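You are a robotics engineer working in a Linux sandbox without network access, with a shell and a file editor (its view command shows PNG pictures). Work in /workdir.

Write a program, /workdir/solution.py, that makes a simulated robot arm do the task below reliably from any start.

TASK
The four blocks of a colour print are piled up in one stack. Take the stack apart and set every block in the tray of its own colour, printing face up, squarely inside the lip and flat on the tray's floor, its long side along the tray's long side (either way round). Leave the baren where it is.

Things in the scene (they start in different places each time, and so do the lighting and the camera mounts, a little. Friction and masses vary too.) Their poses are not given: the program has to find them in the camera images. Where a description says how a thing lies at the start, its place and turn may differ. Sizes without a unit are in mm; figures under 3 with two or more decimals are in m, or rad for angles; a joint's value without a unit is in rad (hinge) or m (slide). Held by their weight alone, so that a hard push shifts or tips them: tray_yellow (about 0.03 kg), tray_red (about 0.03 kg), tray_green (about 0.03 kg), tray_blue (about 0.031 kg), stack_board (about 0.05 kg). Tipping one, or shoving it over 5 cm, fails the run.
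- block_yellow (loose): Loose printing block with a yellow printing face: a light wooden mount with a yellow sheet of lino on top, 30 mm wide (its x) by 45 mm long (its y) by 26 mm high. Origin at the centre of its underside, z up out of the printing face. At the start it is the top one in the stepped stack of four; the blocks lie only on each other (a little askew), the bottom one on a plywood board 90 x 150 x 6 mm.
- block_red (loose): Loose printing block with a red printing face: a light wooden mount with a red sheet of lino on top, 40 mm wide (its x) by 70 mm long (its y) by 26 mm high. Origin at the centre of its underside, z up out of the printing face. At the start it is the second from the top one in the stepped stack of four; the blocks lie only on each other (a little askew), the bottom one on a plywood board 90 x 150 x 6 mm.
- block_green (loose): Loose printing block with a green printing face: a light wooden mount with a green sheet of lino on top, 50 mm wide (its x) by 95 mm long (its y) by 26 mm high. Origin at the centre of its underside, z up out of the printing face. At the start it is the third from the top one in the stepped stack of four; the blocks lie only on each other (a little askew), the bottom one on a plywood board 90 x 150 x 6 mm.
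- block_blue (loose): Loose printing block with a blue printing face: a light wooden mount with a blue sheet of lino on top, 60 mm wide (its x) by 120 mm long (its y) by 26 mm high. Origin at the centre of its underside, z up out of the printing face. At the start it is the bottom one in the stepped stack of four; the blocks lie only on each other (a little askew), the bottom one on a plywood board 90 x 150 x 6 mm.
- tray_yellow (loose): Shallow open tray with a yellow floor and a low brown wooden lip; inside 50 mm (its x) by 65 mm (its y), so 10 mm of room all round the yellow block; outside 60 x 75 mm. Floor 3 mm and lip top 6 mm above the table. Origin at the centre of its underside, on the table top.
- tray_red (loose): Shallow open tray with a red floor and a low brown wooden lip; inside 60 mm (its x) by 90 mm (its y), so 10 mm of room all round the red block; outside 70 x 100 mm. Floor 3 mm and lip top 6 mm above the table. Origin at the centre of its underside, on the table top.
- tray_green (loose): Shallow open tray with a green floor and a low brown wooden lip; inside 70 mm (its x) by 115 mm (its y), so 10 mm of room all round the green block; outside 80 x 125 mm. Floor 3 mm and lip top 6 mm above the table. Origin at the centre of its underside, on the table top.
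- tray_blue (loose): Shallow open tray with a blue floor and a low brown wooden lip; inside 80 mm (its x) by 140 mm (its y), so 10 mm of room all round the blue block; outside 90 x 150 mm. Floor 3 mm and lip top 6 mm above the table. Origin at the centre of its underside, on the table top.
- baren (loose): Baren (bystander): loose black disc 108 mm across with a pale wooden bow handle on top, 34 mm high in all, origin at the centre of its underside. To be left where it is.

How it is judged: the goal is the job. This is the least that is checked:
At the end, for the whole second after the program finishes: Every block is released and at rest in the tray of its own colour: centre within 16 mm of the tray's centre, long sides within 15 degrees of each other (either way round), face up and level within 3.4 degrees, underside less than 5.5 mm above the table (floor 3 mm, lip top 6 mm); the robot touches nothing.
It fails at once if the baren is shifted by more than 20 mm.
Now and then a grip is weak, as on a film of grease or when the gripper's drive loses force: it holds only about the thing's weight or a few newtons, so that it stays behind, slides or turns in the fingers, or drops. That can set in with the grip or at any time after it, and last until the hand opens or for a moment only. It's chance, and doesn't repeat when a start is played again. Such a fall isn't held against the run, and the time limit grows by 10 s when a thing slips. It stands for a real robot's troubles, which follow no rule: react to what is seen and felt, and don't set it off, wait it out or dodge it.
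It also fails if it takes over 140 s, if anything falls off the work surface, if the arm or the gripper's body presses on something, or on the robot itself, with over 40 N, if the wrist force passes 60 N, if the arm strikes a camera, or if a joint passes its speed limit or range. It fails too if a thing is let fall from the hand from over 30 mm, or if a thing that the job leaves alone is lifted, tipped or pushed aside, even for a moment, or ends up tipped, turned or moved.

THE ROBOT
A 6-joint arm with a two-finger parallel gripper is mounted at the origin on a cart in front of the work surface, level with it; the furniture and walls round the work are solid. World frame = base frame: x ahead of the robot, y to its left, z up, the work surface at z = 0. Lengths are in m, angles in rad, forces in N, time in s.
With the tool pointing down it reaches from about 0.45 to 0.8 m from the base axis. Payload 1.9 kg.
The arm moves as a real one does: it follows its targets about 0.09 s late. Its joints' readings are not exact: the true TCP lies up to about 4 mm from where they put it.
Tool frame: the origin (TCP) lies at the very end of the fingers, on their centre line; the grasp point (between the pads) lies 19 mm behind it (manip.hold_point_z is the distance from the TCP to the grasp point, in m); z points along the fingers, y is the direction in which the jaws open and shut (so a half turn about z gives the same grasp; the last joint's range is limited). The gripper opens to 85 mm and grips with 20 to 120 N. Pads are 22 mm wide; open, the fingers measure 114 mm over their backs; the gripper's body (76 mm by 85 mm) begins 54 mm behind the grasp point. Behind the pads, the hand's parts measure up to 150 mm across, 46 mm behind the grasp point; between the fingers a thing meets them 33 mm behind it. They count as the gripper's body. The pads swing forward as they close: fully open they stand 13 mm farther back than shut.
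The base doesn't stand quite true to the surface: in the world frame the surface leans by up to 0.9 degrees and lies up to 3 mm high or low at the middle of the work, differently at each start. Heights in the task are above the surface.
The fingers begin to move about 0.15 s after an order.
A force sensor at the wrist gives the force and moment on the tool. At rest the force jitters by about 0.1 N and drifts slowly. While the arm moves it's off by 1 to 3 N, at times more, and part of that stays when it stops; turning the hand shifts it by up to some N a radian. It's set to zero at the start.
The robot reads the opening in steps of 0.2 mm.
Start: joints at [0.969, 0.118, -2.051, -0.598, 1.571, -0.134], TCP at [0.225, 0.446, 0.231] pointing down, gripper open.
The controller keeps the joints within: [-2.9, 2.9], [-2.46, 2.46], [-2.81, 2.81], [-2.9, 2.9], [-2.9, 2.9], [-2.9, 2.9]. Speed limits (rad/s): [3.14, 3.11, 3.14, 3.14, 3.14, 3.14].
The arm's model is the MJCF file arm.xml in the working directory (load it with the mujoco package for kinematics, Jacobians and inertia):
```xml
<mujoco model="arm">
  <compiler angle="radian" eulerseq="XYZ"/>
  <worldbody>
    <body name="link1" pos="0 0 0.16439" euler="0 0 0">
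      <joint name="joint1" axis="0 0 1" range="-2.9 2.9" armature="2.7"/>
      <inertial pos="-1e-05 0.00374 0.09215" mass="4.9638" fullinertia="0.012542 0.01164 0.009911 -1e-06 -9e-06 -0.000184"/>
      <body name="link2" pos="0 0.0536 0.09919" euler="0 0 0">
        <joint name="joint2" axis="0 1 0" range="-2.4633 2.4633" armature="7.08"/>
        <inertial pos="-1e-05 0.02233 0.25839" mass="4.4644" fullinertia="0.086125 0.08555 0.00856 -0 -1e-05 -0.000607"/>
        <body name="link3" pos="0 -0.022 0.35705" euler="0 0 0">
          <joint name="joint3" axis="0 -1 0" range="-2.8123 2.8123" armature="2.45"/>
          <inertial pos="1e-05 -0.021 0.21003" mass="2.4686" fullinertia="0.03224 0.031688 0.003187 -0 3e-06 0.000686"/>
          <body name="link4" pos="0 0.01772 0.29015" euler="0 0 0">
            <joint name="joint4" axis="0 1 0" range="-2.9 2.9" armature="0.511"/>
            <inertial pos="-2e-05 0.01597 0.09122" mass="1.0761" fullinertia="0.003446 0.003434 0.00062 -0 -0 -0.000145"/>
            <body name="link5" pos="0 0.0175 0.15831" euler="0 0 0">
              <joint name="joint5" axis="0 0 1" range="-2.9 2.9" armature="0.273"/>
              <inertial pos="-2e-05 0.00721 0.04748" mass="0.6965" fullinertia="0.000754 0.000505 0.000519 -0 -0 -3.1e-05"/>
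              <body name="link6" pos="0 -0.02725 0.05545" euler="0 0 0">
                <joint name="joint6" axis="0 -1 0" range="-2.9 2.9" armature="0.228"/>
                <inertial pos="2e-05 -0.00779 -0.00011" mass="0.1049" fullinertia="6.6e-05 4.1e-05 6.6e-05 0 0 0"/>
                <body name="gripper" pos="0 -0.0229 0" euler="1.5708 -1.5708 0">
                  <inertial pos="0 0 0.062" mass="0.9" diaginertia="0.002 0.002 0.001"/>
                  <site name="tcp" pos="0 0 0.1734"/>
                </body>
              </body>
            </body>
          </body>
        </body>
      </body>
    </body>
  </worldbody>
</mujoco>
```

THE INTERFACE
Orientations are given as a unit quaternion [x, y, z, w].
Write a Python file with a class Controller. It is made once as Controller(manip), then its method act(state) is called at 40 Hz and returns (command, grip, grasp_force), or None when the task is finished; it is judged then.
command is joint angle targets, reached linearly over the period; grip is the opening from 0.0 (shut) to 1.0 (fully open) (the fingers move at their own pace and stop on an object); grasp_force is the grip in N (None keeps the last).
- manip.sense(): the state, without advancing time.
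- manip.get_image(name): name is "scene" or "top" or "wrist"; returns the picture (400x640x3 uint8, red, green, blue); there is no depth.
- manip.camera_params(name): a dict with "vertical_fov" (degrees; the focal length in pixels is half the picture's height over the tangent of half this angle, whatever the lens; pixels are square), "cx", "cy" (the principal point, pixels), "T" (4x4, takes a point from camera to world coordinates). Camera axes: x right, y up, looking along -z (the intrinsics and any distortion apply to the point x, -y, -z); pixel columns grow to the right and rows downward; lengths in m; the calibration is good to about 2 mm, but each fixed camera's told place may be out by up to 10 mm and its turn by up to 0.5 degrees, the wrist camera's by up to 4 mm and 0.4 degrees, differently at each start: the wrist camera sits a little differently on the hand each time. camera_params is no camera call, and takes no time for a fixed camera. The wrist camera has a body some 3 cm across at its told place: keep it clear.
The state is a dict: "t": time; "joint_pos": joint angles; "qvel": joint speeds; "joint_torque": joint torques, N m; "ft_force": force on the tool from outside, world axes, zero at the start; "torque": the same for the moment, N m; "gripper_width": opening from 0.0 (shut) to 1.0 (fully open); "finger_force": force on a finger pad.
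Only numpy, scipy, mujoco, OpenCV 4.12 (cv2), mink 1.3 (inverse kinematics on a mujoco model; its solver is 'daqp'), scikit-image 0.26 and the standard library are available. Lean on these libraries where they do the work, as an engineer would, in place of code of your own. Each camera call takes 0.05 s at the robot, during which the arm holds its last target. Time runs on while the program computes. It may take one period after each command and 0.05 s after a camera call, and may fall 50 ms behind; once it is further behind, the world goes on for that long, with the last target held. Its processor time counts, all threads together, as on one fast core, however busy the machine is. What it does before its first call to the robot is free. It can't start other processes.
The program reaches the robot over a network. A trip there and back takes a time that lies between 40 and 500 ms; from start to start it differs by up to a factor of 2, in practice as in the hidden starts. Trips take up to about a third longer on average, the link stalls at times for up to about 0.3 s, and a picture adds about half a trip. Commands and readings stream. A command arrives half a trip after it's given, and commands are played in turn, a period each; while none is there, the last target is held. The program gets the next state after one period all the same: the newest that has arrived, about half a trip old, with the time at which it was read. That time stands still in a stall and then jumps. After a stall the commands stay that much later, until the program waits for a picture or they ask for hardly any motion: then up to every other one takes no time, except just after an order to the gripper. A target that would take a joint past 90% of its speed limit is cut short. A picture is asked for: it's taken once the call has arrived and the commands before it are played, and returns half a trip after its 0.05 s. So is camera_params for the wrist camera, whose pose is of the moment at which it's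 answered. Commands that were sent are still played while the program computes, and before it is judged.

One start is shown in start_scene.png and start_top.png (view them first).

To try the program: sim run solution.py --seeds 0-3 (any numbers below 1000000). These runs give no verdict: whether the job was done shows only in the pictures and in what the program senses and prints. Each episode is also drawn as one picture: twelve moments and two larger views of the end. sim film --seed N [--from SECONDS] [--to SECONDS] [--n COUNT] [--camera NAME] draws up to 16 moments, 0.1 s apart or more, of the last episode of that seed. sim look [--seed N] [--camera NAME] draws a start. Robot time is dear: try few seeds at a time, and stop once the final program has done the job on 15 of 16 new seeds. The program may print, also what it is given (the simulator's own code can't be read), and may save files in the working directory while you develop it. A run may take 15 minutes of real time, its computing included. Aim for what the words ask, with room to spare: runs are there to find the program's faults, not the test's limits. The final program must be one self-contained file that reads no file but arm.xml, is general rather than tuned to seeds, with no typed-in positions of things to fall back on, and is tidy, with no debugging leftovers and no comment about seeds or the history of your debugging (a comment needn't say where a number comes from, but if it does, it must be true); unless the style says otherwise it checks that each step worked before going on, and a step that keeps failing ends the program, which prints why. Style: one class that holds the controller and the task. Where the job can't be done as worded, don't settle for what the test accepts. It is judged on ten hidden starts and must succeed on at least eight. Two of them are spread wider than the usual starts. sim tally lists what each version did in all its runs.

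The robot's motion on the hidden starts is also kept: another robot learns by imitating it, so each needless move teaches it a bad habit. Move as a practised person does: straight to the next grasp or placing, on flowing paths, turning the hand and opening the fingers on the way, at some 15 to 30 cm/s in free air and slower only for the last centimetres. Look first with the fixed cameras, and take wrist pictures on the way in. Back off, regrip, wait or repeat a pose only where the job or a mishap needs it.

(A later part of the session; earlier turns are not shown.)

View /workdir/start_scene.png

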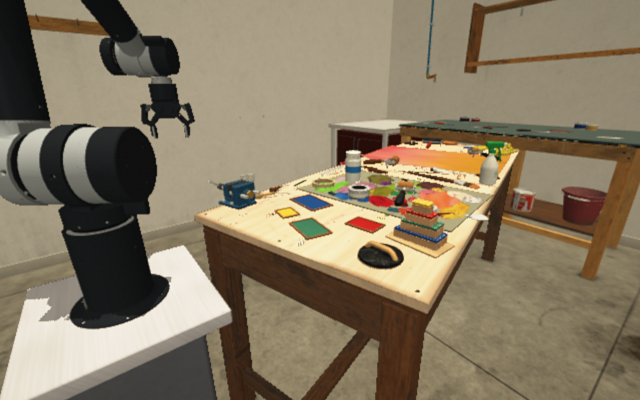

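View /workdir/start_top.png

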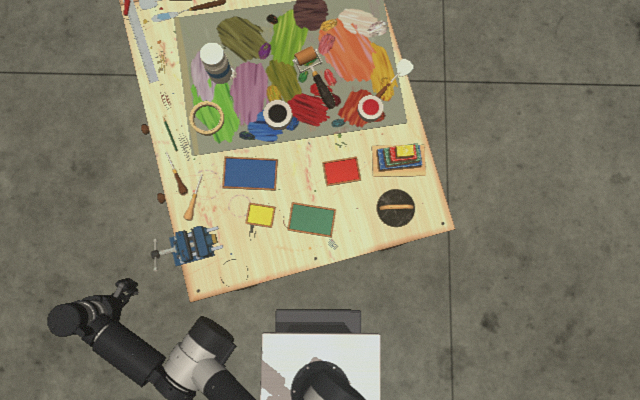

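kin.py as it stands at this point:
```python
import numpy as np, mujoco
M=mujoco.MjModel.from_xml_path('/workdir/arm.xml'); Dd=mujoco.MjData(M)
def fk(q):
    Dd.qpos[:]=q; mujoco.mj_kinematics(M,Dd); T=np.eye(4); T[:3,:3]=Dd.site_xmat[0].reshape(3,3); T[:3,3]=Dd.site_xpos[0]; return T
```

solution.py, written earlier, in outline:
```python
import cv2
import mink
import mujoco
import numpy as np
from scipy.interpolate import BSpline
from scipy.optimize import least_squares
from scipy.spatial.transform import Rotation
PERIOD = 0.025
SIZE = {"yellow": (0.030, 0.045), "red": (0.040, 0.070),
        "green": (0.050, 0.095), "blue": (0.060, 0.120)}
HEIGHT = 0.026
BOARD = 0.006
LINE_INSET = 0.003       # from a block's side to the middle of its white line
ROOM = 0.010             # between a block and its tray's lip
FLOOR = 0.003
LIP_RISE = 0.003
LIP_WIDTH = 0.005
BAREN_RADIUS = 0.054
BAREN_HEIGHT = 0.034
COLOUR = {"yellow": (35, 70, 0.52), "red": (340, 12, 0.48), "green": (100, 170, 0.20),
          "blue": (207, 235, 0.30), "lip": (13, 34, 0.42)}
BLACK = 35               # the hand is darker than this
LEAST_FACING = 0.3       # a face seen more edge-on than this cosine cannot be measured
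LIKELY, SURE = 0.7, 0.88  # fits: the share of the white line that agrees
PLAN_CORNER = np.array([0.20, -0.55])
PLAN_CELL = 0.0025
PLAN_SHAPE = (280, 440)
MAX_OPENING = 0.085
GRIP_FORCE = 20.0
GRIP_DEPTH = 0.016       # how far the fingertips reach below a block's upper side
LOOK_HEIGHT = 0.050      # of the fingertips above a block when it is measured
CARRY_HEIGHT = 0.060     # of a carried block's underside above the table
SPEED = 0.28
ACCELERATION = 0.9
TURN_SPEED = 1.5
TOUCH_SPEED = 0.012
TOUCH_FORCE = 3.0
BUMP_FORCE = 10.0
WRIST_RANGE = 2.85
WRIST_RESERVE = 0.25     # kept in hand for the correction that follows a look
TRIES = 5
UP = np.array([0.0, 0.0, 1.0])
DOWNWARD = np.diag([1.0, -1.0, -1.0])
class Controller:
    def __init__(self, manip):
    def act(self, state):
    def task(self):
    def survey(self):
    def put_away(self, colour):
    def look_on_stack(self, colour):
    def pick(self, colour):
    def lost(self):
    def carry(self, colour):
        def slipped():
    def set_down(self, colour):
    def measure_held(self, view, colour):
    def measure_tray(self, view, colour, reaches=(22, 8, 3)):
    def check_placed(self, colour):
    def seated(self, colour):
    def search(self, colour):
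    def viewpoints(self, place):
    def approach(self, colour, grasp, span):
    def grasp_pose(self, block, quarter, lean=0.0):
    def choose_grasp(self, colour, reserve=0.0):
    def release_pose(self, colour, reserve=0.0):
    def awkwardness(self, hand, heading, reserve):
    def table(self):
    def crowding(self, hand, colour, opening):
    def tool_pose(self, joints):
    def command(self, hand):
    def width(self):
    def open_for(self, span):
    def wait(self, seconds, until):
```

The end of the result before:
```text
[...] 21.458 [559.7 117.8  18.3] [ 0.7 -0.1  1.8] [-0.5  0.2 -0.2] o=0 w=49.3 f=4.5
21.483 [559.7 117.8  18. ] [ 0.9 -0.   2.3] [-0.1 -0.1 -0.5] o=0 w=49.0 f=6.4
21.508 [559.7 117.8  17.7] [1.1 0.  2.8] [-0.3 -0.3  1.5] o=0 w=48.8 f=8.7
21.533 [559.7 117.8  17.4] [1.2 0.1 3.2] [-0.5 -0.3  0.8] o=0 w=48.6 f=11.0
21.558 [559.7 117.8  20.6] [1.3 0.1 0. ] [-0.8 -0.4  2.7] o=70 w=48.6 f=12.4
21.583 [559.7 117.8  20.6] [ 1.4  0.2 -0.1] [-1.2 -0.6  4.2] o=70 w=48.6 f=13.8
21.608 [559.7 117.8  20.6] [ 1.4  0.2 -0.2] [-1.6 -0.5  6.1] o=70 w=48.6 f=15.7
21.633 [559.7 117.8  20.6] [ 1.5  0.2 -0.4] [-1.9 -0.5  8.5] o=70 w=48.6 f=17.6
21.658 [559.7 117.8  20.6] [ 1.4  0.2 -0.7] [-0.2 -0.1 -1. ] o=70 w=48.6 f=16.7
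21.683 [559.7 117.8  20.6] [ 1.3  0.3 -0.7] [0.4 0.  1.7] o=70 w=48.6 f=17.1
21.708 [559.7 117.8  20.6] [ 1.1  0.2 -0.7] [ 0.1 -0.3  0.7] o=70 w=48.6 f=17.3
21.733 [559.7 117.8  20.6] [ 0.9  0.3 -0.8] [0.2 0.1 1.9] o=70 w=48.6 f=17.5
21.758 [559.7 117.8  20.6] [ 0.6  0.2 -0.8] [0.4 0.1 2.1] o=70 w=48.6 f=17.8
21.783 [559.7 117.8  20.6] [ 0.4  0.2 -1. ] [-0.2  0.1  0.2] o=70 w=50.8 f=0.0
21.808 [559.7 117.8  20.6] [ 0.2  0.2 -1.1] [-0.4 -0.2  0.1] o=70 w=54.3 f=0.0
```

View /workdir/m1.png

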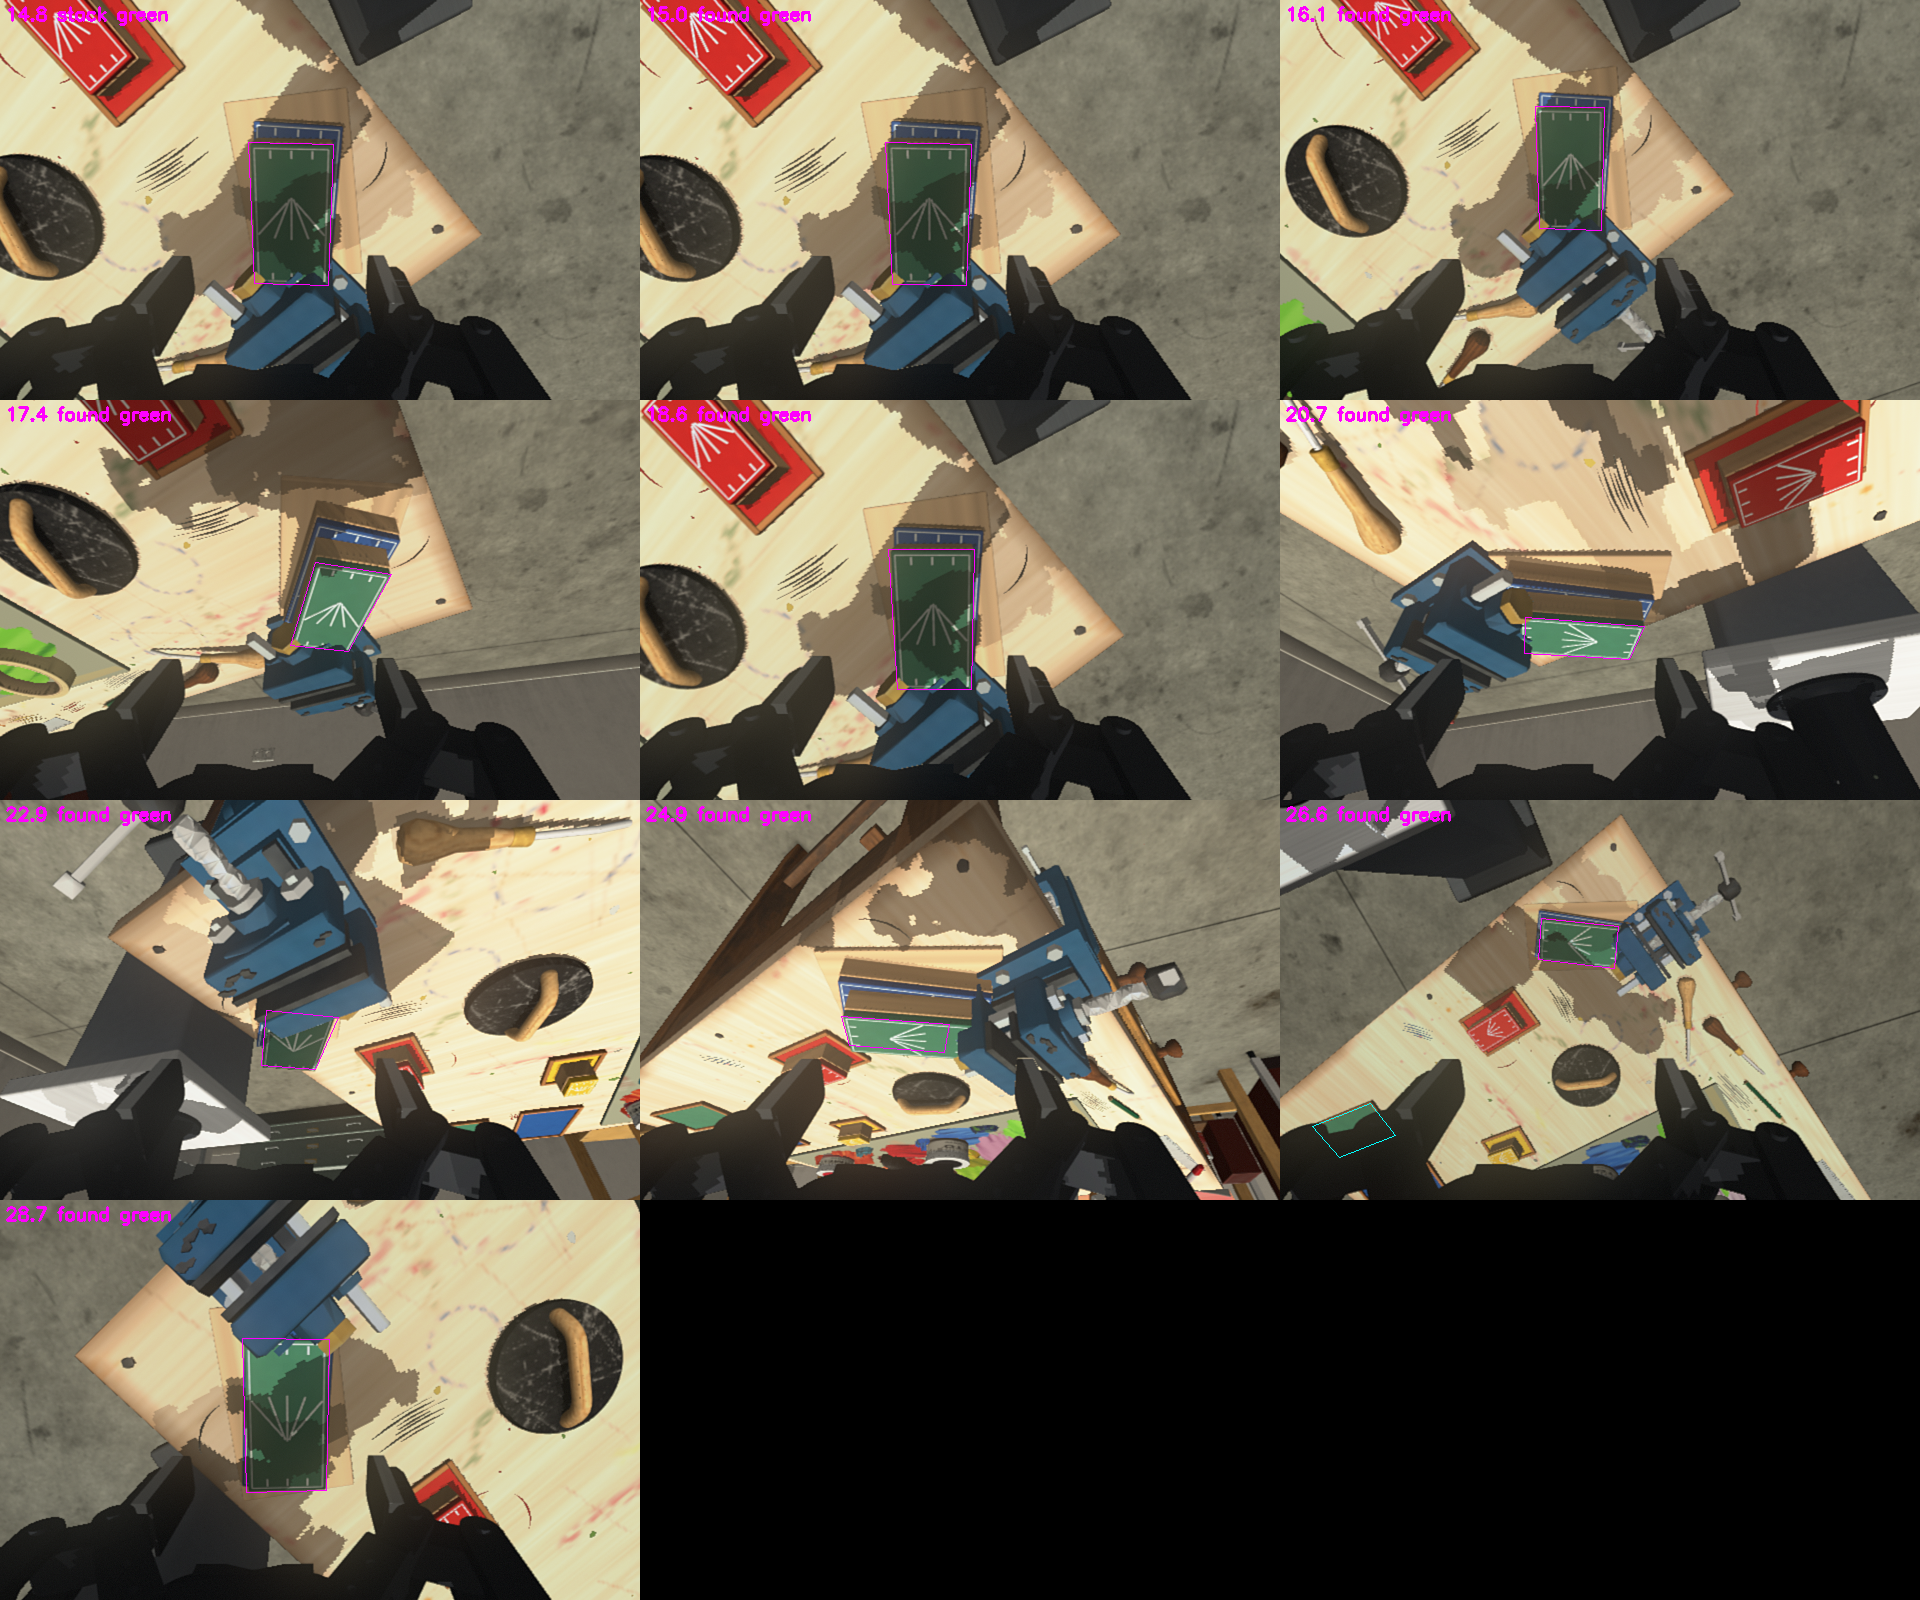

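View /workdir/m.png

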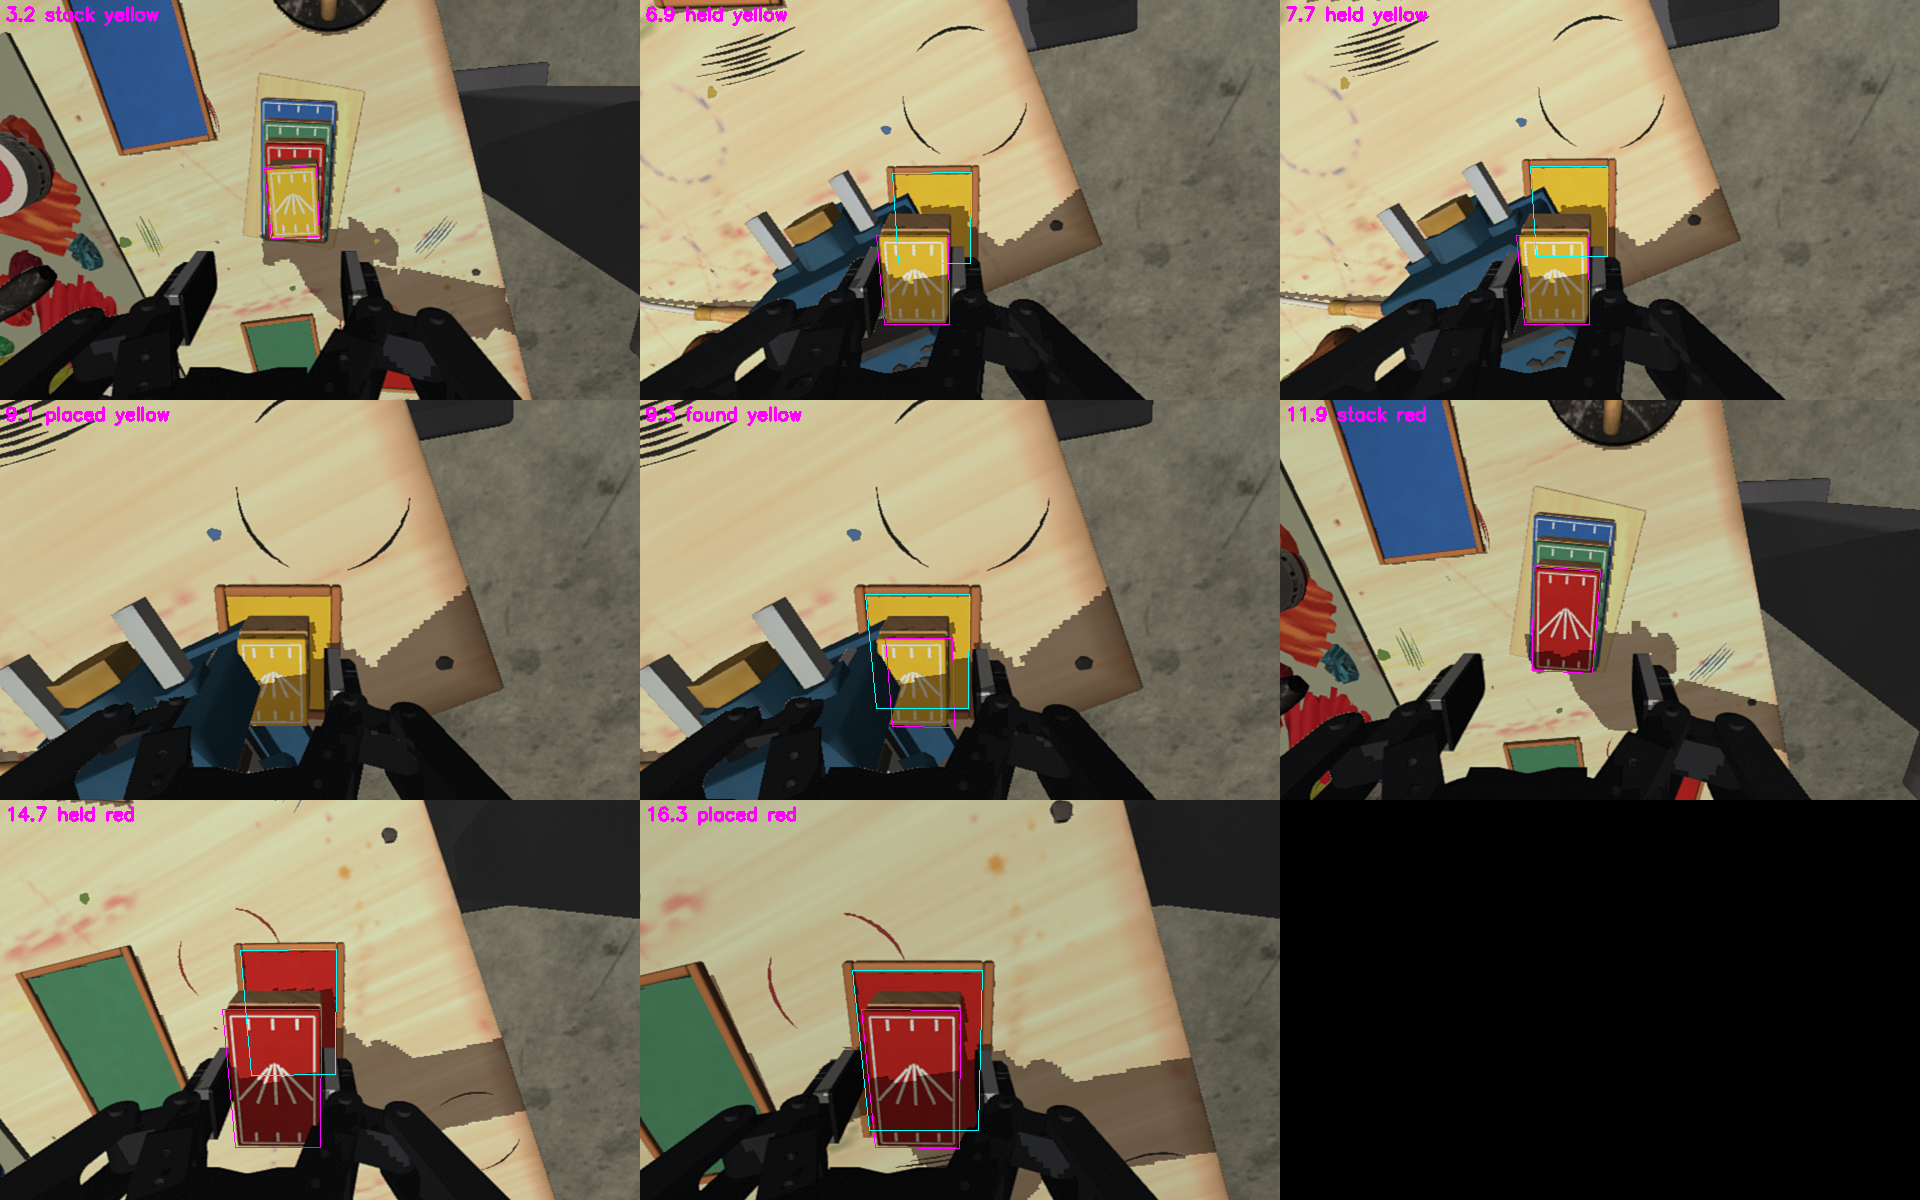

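```bash
cd /workdir; cat > t5.py <<'E'
import pickle,sys,glob,cv2,numpy as np,time
from solution import *
from kin import fk
np.set_printoptions(precision=2,suppress=True,linewidth=200)
c=Controller(None); rows=[]
N,L,lens=pickle.load(open(glob.glob(f'd/r7_*')[0],'rb'))
for what,col,t,im,T,tool,P,E,dbg in N:
    if what!='stack': continue
    v=c.make_view(im,lens,T); hsv=cv2.cvtColor(v['rgb'],cv2.COLOR_RGB2HSV)
    m=np.dstack([v['blue']*160,v[col]*120,c.carving(v,col)[1]*255]).astype(np.uint8)
    rows.append(np.vstack([cv2.resize(a[100:300,220:370],None,fx=3,fy=3,interpolation=0) for a in (im[...,::-1],m)]))
print(hsv[170,290],hsv[250,275],hsv[260,300],hsv[133,280],im[250,275],im[133,280], im[330,100], im[390,300],im[300,130])
cv2.imwrite('m.png',np.hstack(rows[:6]))
for r in range(2,11):
    N,L,lens=pickle.load(open(glob.glob(f'd/r{r}_*')[0],'rb'))
    F=np.array([s['ft_force'] for s,_,_ in L]); P=np.array([fk(s['joint_pos'])[:3,3] for s,_,_ in L]); t=np.array([s['t'] for s,_,_ in L])
    from scipy.ndimage import median_filter
    d=np.linalg.norm(F-median_filter(F,(41,1)),axis=1); V=np.linalg.norm(np.gradient(P,axis=0),axis=1)*40
    i=np.where((d>4.5)&(V>.05))[0]; print(r,[(round(t[k],2),(P[k]*1e3).round().tolist(),F[k].round(1).tolist()) for k in i][:8])
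E
python t5.py
```

View /workdir/m.png

```text
[127.5    0.31  78.  ] [124.29   0.26  54.  ] [124.62   0.25  52.  ] [220.8   0.3  84. ] [43 54 40] [ 58  88 113] [25 25 22] [25 24 21] [32 32 30]
2 []
3 []
4 []
5 []
6 []
7 []
8 []
9 [(np.float64(7.24), [348.0, 318.0, 62.0], [-0.8, -9.7, 2.2]), (np.float64(7.27), [348.0, 318.0, 58.0], [-0.2, -7.4, 0.8]), (np.float64(7.37), [345.0, 316.0, 42.0], [0.3, -1.0, -5.5]), (np.float64(7.39), [343.0, 315.0, 44.0], [-0.2, -1.5, -5.8]), (np.float64(8.08), [348.0, 317.0, 67.0], [-0.5, -6.0, 2.0]), (np.float64(8.11), [348.0, 317.0, 63.0], [-0.9, -5.6, 1.4])]
10 []
```

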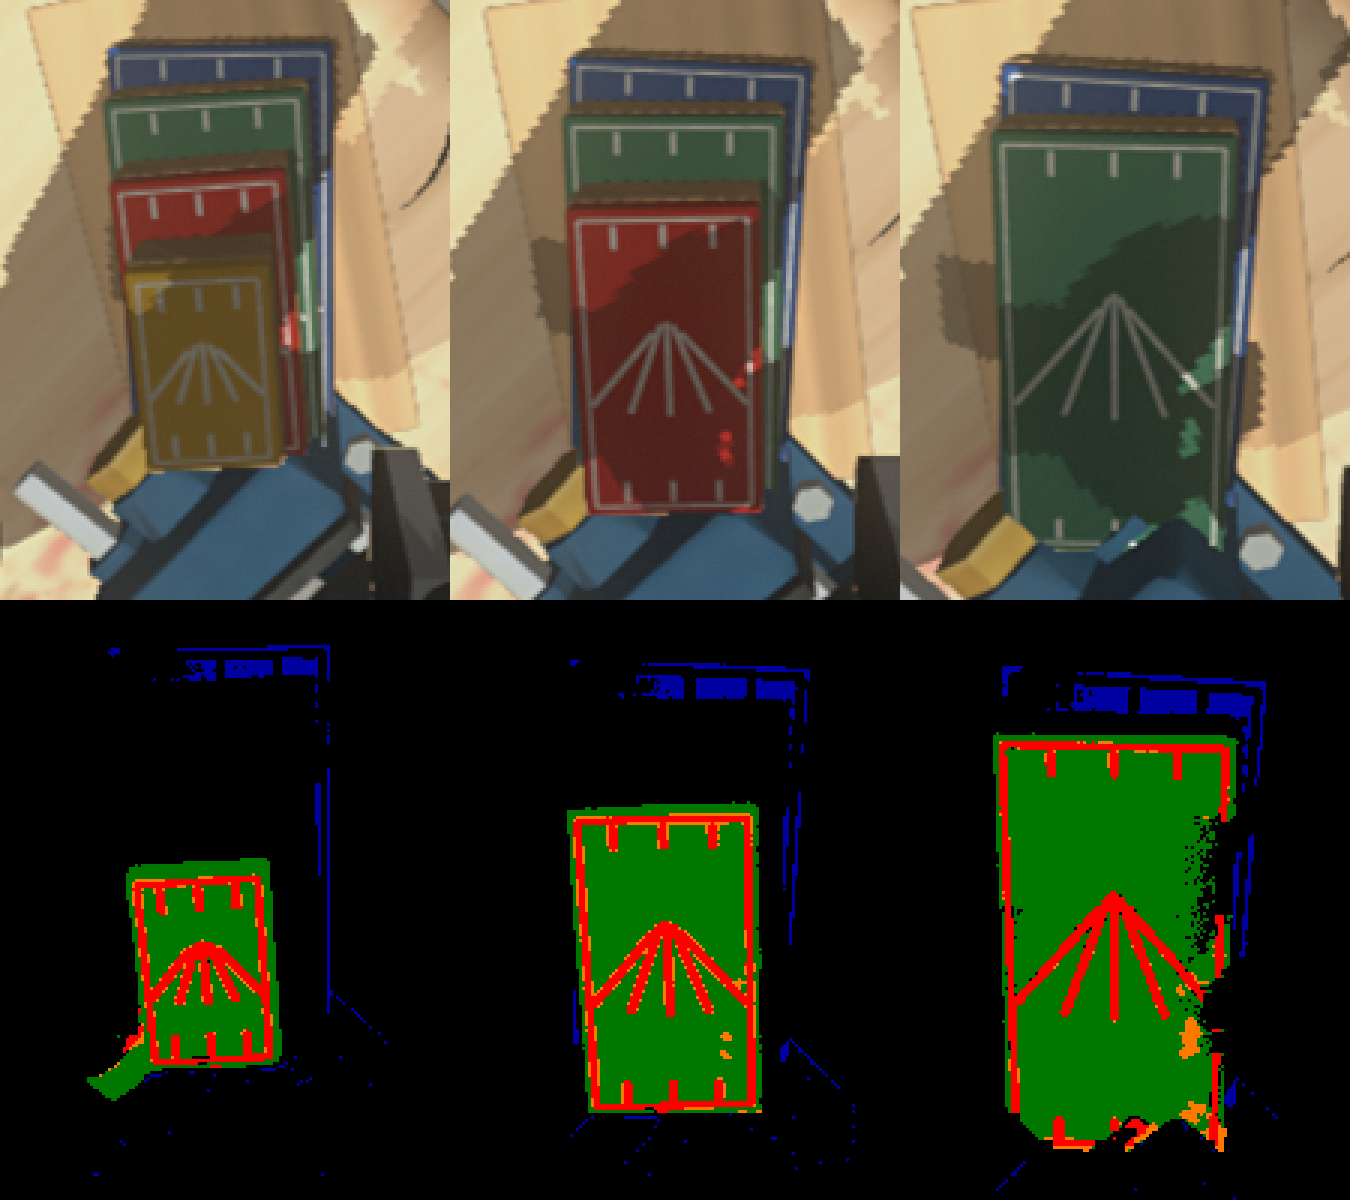

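```bash
cd /workdir; cat > t6.py <<'E'
import pickle,sys,glob,cv2,numpy as np
from kin import fk
np.set_printoptions(precision=2,suppress=True,linewidth=200)
N,L,lens=pickle.load(open(glob.glob(f'd/r9_*')[0],'rb'))
for s,h,o in L:
    if 7.13<s['t']<7.5 or 8.0<s['t']<8.25 or 8.75<s['t']<8.87: print(round(s['t'],3),fk(s['joint_pos'])[:3,3]*1e3,s['ft_force'],s['torque'],s['joint_torque'],s['qvel'],round(s['finger_force'],1))
E
python t6.py; sim film --seed 21 --from 6.9 --to 9.0 --n 8 --camera scene
```

```text
7.142 [346.9  315.37  72.14] [ 0.53  0.24 -0.14] [-0.01  0.01 -0.02] [ 5.87 13.06  7.68 -8.78 -0.03  0.75] [ 0.03  0.26 -0.   -0.33 -0.    0.03] 21.9
7.167 [347.16 315.98  70.61] [0.29 0.15 0.32] [-0.01  0.   -0.  ] [ 5.52 15.    5.58 -8.84  0.04  0.73] [ 0.03  0.35  0.   -0.42  0.    0.03] 21.9
7.192 [347.43 316.66  68.53] [0.61 0.24 0.65] [-0.    0.01 -0.01] [ 5.21 16.62  3.34 -9.    0.    0.68] [ 0.03  0.44  0.   -0.51 -0.    0.03] 21.9
7.217 [347.79 317.29  65.9 ] [-0.99 -1.7   2.03] [-0.58  0.12  0.02] [ 4.89 17.26  1.15 -9.18  0.08  0.6 ] [ 0.03  0.53 -0.01 -0.6  -0.02  0.02] 22.0
7.242 [348.04 317.57  62.47] [-0.84 -9.75  2.24] [-1.92  0.34  0.04] [ 6.78 15.82  1.76 -9.76  0.42  0.61] [ 0.01  0.62 -0.04 -0.68 -0.02  0.  ] 22.1
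7.267 [348.03 317.64  58.34] [-0.19 -7.36  0.79] [-1.29  0.21  0.  ] [ 7.2  10.61  2.84 -9.68  0.62  0.52] [ 0.01  0.7  -0.05 -0.75  0.01  0.  ] 22.1
7.292 [347.87 317.66  53.75] [ 0.72 -4.24 -0.62] [-0.6   0.12 -0.  ] [ 6.59  1.66  3.31 -8.79  0.79  0.32] [ 0.01  0.75 -0.05 -0.8   0.01  0.  ] 22.0
7.317 [347.69 317.66  48.98] [ 1.31 -0.16 -0.69] [ 0.02 -0.02 -0.01] [  5.69 -42.22   3.4   -3.9    1.01   0.06] [ 0.    0.74 -0.04 -0.74  0.    0.  ] 21.9
7.342 [346.73 317.07  44.44] [ 1.58 -0.1  -3.91] [ 0.06 -0.11 -0.  ] [   6.41 -176.4     4.48    7.89    1.07   -0.16] [-0.    0.32 -0.02 -0.02  0.01 -0.  ] 21.9
7.367 [344.82 315.87  42.32] [ 0.34 -0.98 -5.5 ] [ 0.01 -0.01 -0.01] [   6.25 -192.82    6.48    6.83    0.95   -0.32] [ 0.   -0.29 -0.01  0.68  0.02 -0.  ] 21.9
7.392 [343.02 314.79  43.51] [-0.19 -1.52 -5.77] [-0.06  0.11 -0.02] [   5.86 -110.6     6.35   -3.3     0.82   -0.38] [ 0.   -0.65  0.    0.9   0.01  0.  ] 21.9
7.417 [342.42 314.48  47.47] [-0.8  -0.94 -2.45] [-0.05  0.07 -0.  ] [  5.16 -40.29   7.15  -7.62   0.81  -0.52] [ 0.   -0.74  0.    0.68  0.01  0.  ] 21.9
7.442 [343.05 314.91  52.78] [-0.01 -1.   -0.62] [-0.01  0.03 -0.01] [ 4.13 -6.58  8.34 -5.79  0.85 -0.6 ] [ 0.   -0.66  0.    0.4  -0.   -0.  ] 21.9
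7.467 [344.17 315.69  58.03] [0.8  0.46 1.05] [ 0.01 -0.02 -0.01] [ 2.87 -0.18 10.2  -2.12  0.77 -0.69] [ 0.   -0.54  0.    0.26 -0.    0.  ] 21.9
7.492 [345.04 316.27  62.24] [ 0.22 -0.1   1.69] [ 0.04 -0.04  0.01] [ 1.56 -7.08 12.17  0.23  0.6  -0.66] [ 0.   -0.43  0.01  0.27  0.    0.  ] 21.9
8.008 [345.71 316.18  71.97] [-0.43 -0.26  0.56] [-0.01  0.    0.01] [-4.09 16.61  6.38 -9.39 -0.74 -0.24] [ 0.    0.23  0.   -0.34  0.   -0.  ] 21.9
8.033 [346.44 316.67  70.86] [-0.08 -0.63  0.58] [ 0.    0.01 -0.02] [-2.94 18.18  4.27 -8.79 -0.73 -0.05] [-0.    0.33  0.   -0.44  0.   -0.  ] 21.9
8.058 [347.16 317.16  69.09] [ 0.27 -0.72  0.45] [ 0.   -0.   -0.01] [-1.92 19.22  1.9  -8.74 -0.7   0.06] [ 0.    0.43  0.   -0.53 -0.    0.  ] 21.9
8.083 [347.79 317.42  66.51] [-0.54 -5.97  1.97] [-1.15  0.2   0.04] [-1.37 19.79  1.03 -9.26 -0.45  0.15] [-0.    0.53 -0.02 -0.61 -0.03 -0.  ] 22.0
8.108 [348.18 317.46  63.09] [-0.92 -5.65  1.36] [-1.11  0.2   0.01] [-1.2  18.66  1.58 -9.83  0.16  0.08] [ 0.    0.63 -0.04 -0.7  -0.03  0.  ] 22.1
8.133 [348.31 317.44  58.94] [-0.95 -3.92  1.63] [-0.83  0.12  0.02] [-1.43 14.6   2.12 -9.65  0.26 -0.15] [ 0.    0.71 -0.05 -0.79  0.    0.  ] 22.0
8.158 [348.25 317.47  54.29] [ 0.56 -1.09  0.69] [-0.4   0.08  0.01] [-1.85  6.91  2.63 -8.88  0.5  -0.5 ] [ 0.    0.78 -0.06 -0.85  0.    0.  ] 22.0
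8.183 [348.14 317.43  49.31] [ 0.39 -0.11  0.31] [ 0.01 -0.01  0.01] [-2.41 -3.69  2.67 -7.79  0.72 -0.93] [ 0.    0.81 -0.05 -0.86  0.   -0.01] 21.9
8.208 [347.94 317.27  44.16] [ 1.15  0.33 -0.67] [-0.   -0.02  0.01] [ -2.84 -15.25   2.74  -6.95   0.93  -0.99] [ 0.    0.8  -0.04 -0.82 -0.   -0.04] 21.9
8.233 [347.56 317.04  39.05] [ 1.2  -0.39 -0.99] [ 0.01 -0.02 -0.01] [ -3.09 -25.72   2.78  -6.48   1.07  -0.78] [-0.    0.76 -0.02 -0.73  0.01 -0.06] 21.9
8.758 [345.49 316.76  15.82] [0.19 0.31 3.39] [ 0.08 -0.02 -0.  ] [ -1.26 -15.    -0.15  -7.2    0.91  -0.76] [ 0.    0.06  0.   -0.07  0.01  0.  ] 22.4
8.783 [345.63 316.89  15.72] [-2.46 -2.25 15.02] [-0.41  0.64  0.  ] [ -1.13 -12.02  -0.43  -5.3    0.89  -0.76] [-0.    0.05  0.   -0.11  0.    0.  ] 23.6
8.808 [345.84 317.05  15.73] [-2.27 -2.03 13.62] [-0.34  0.57  0.  ] [ -1.14 -10.33  -0.23  -4.43   0.89  -0.77] [ 0.    0.04  0.   -0.09  0.   -0.  ] 23.4
8.833 [346.01 317.16  15.7 ] [-2.71 -2.63 17.87] [-0.43  0.74 -0.01] [ -1.15 -14.01  -0.28  -3.71   0.86  -0.75] [ 0.    0.03  0.   -0.06  0.   -0.  ] 23.9
8.858 [346.05 317.22  15.71] [-2.49 -2.35 17.09] [-0.43  0.73 -0.01] [ -1.13 -32.34  -1.2   -1.7    0.85  -0.77] [ 0.   -0.01 -0.    0.   -0.   -0.  ] 23.8
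picture: /workdir/pics/part_0_21.png
```

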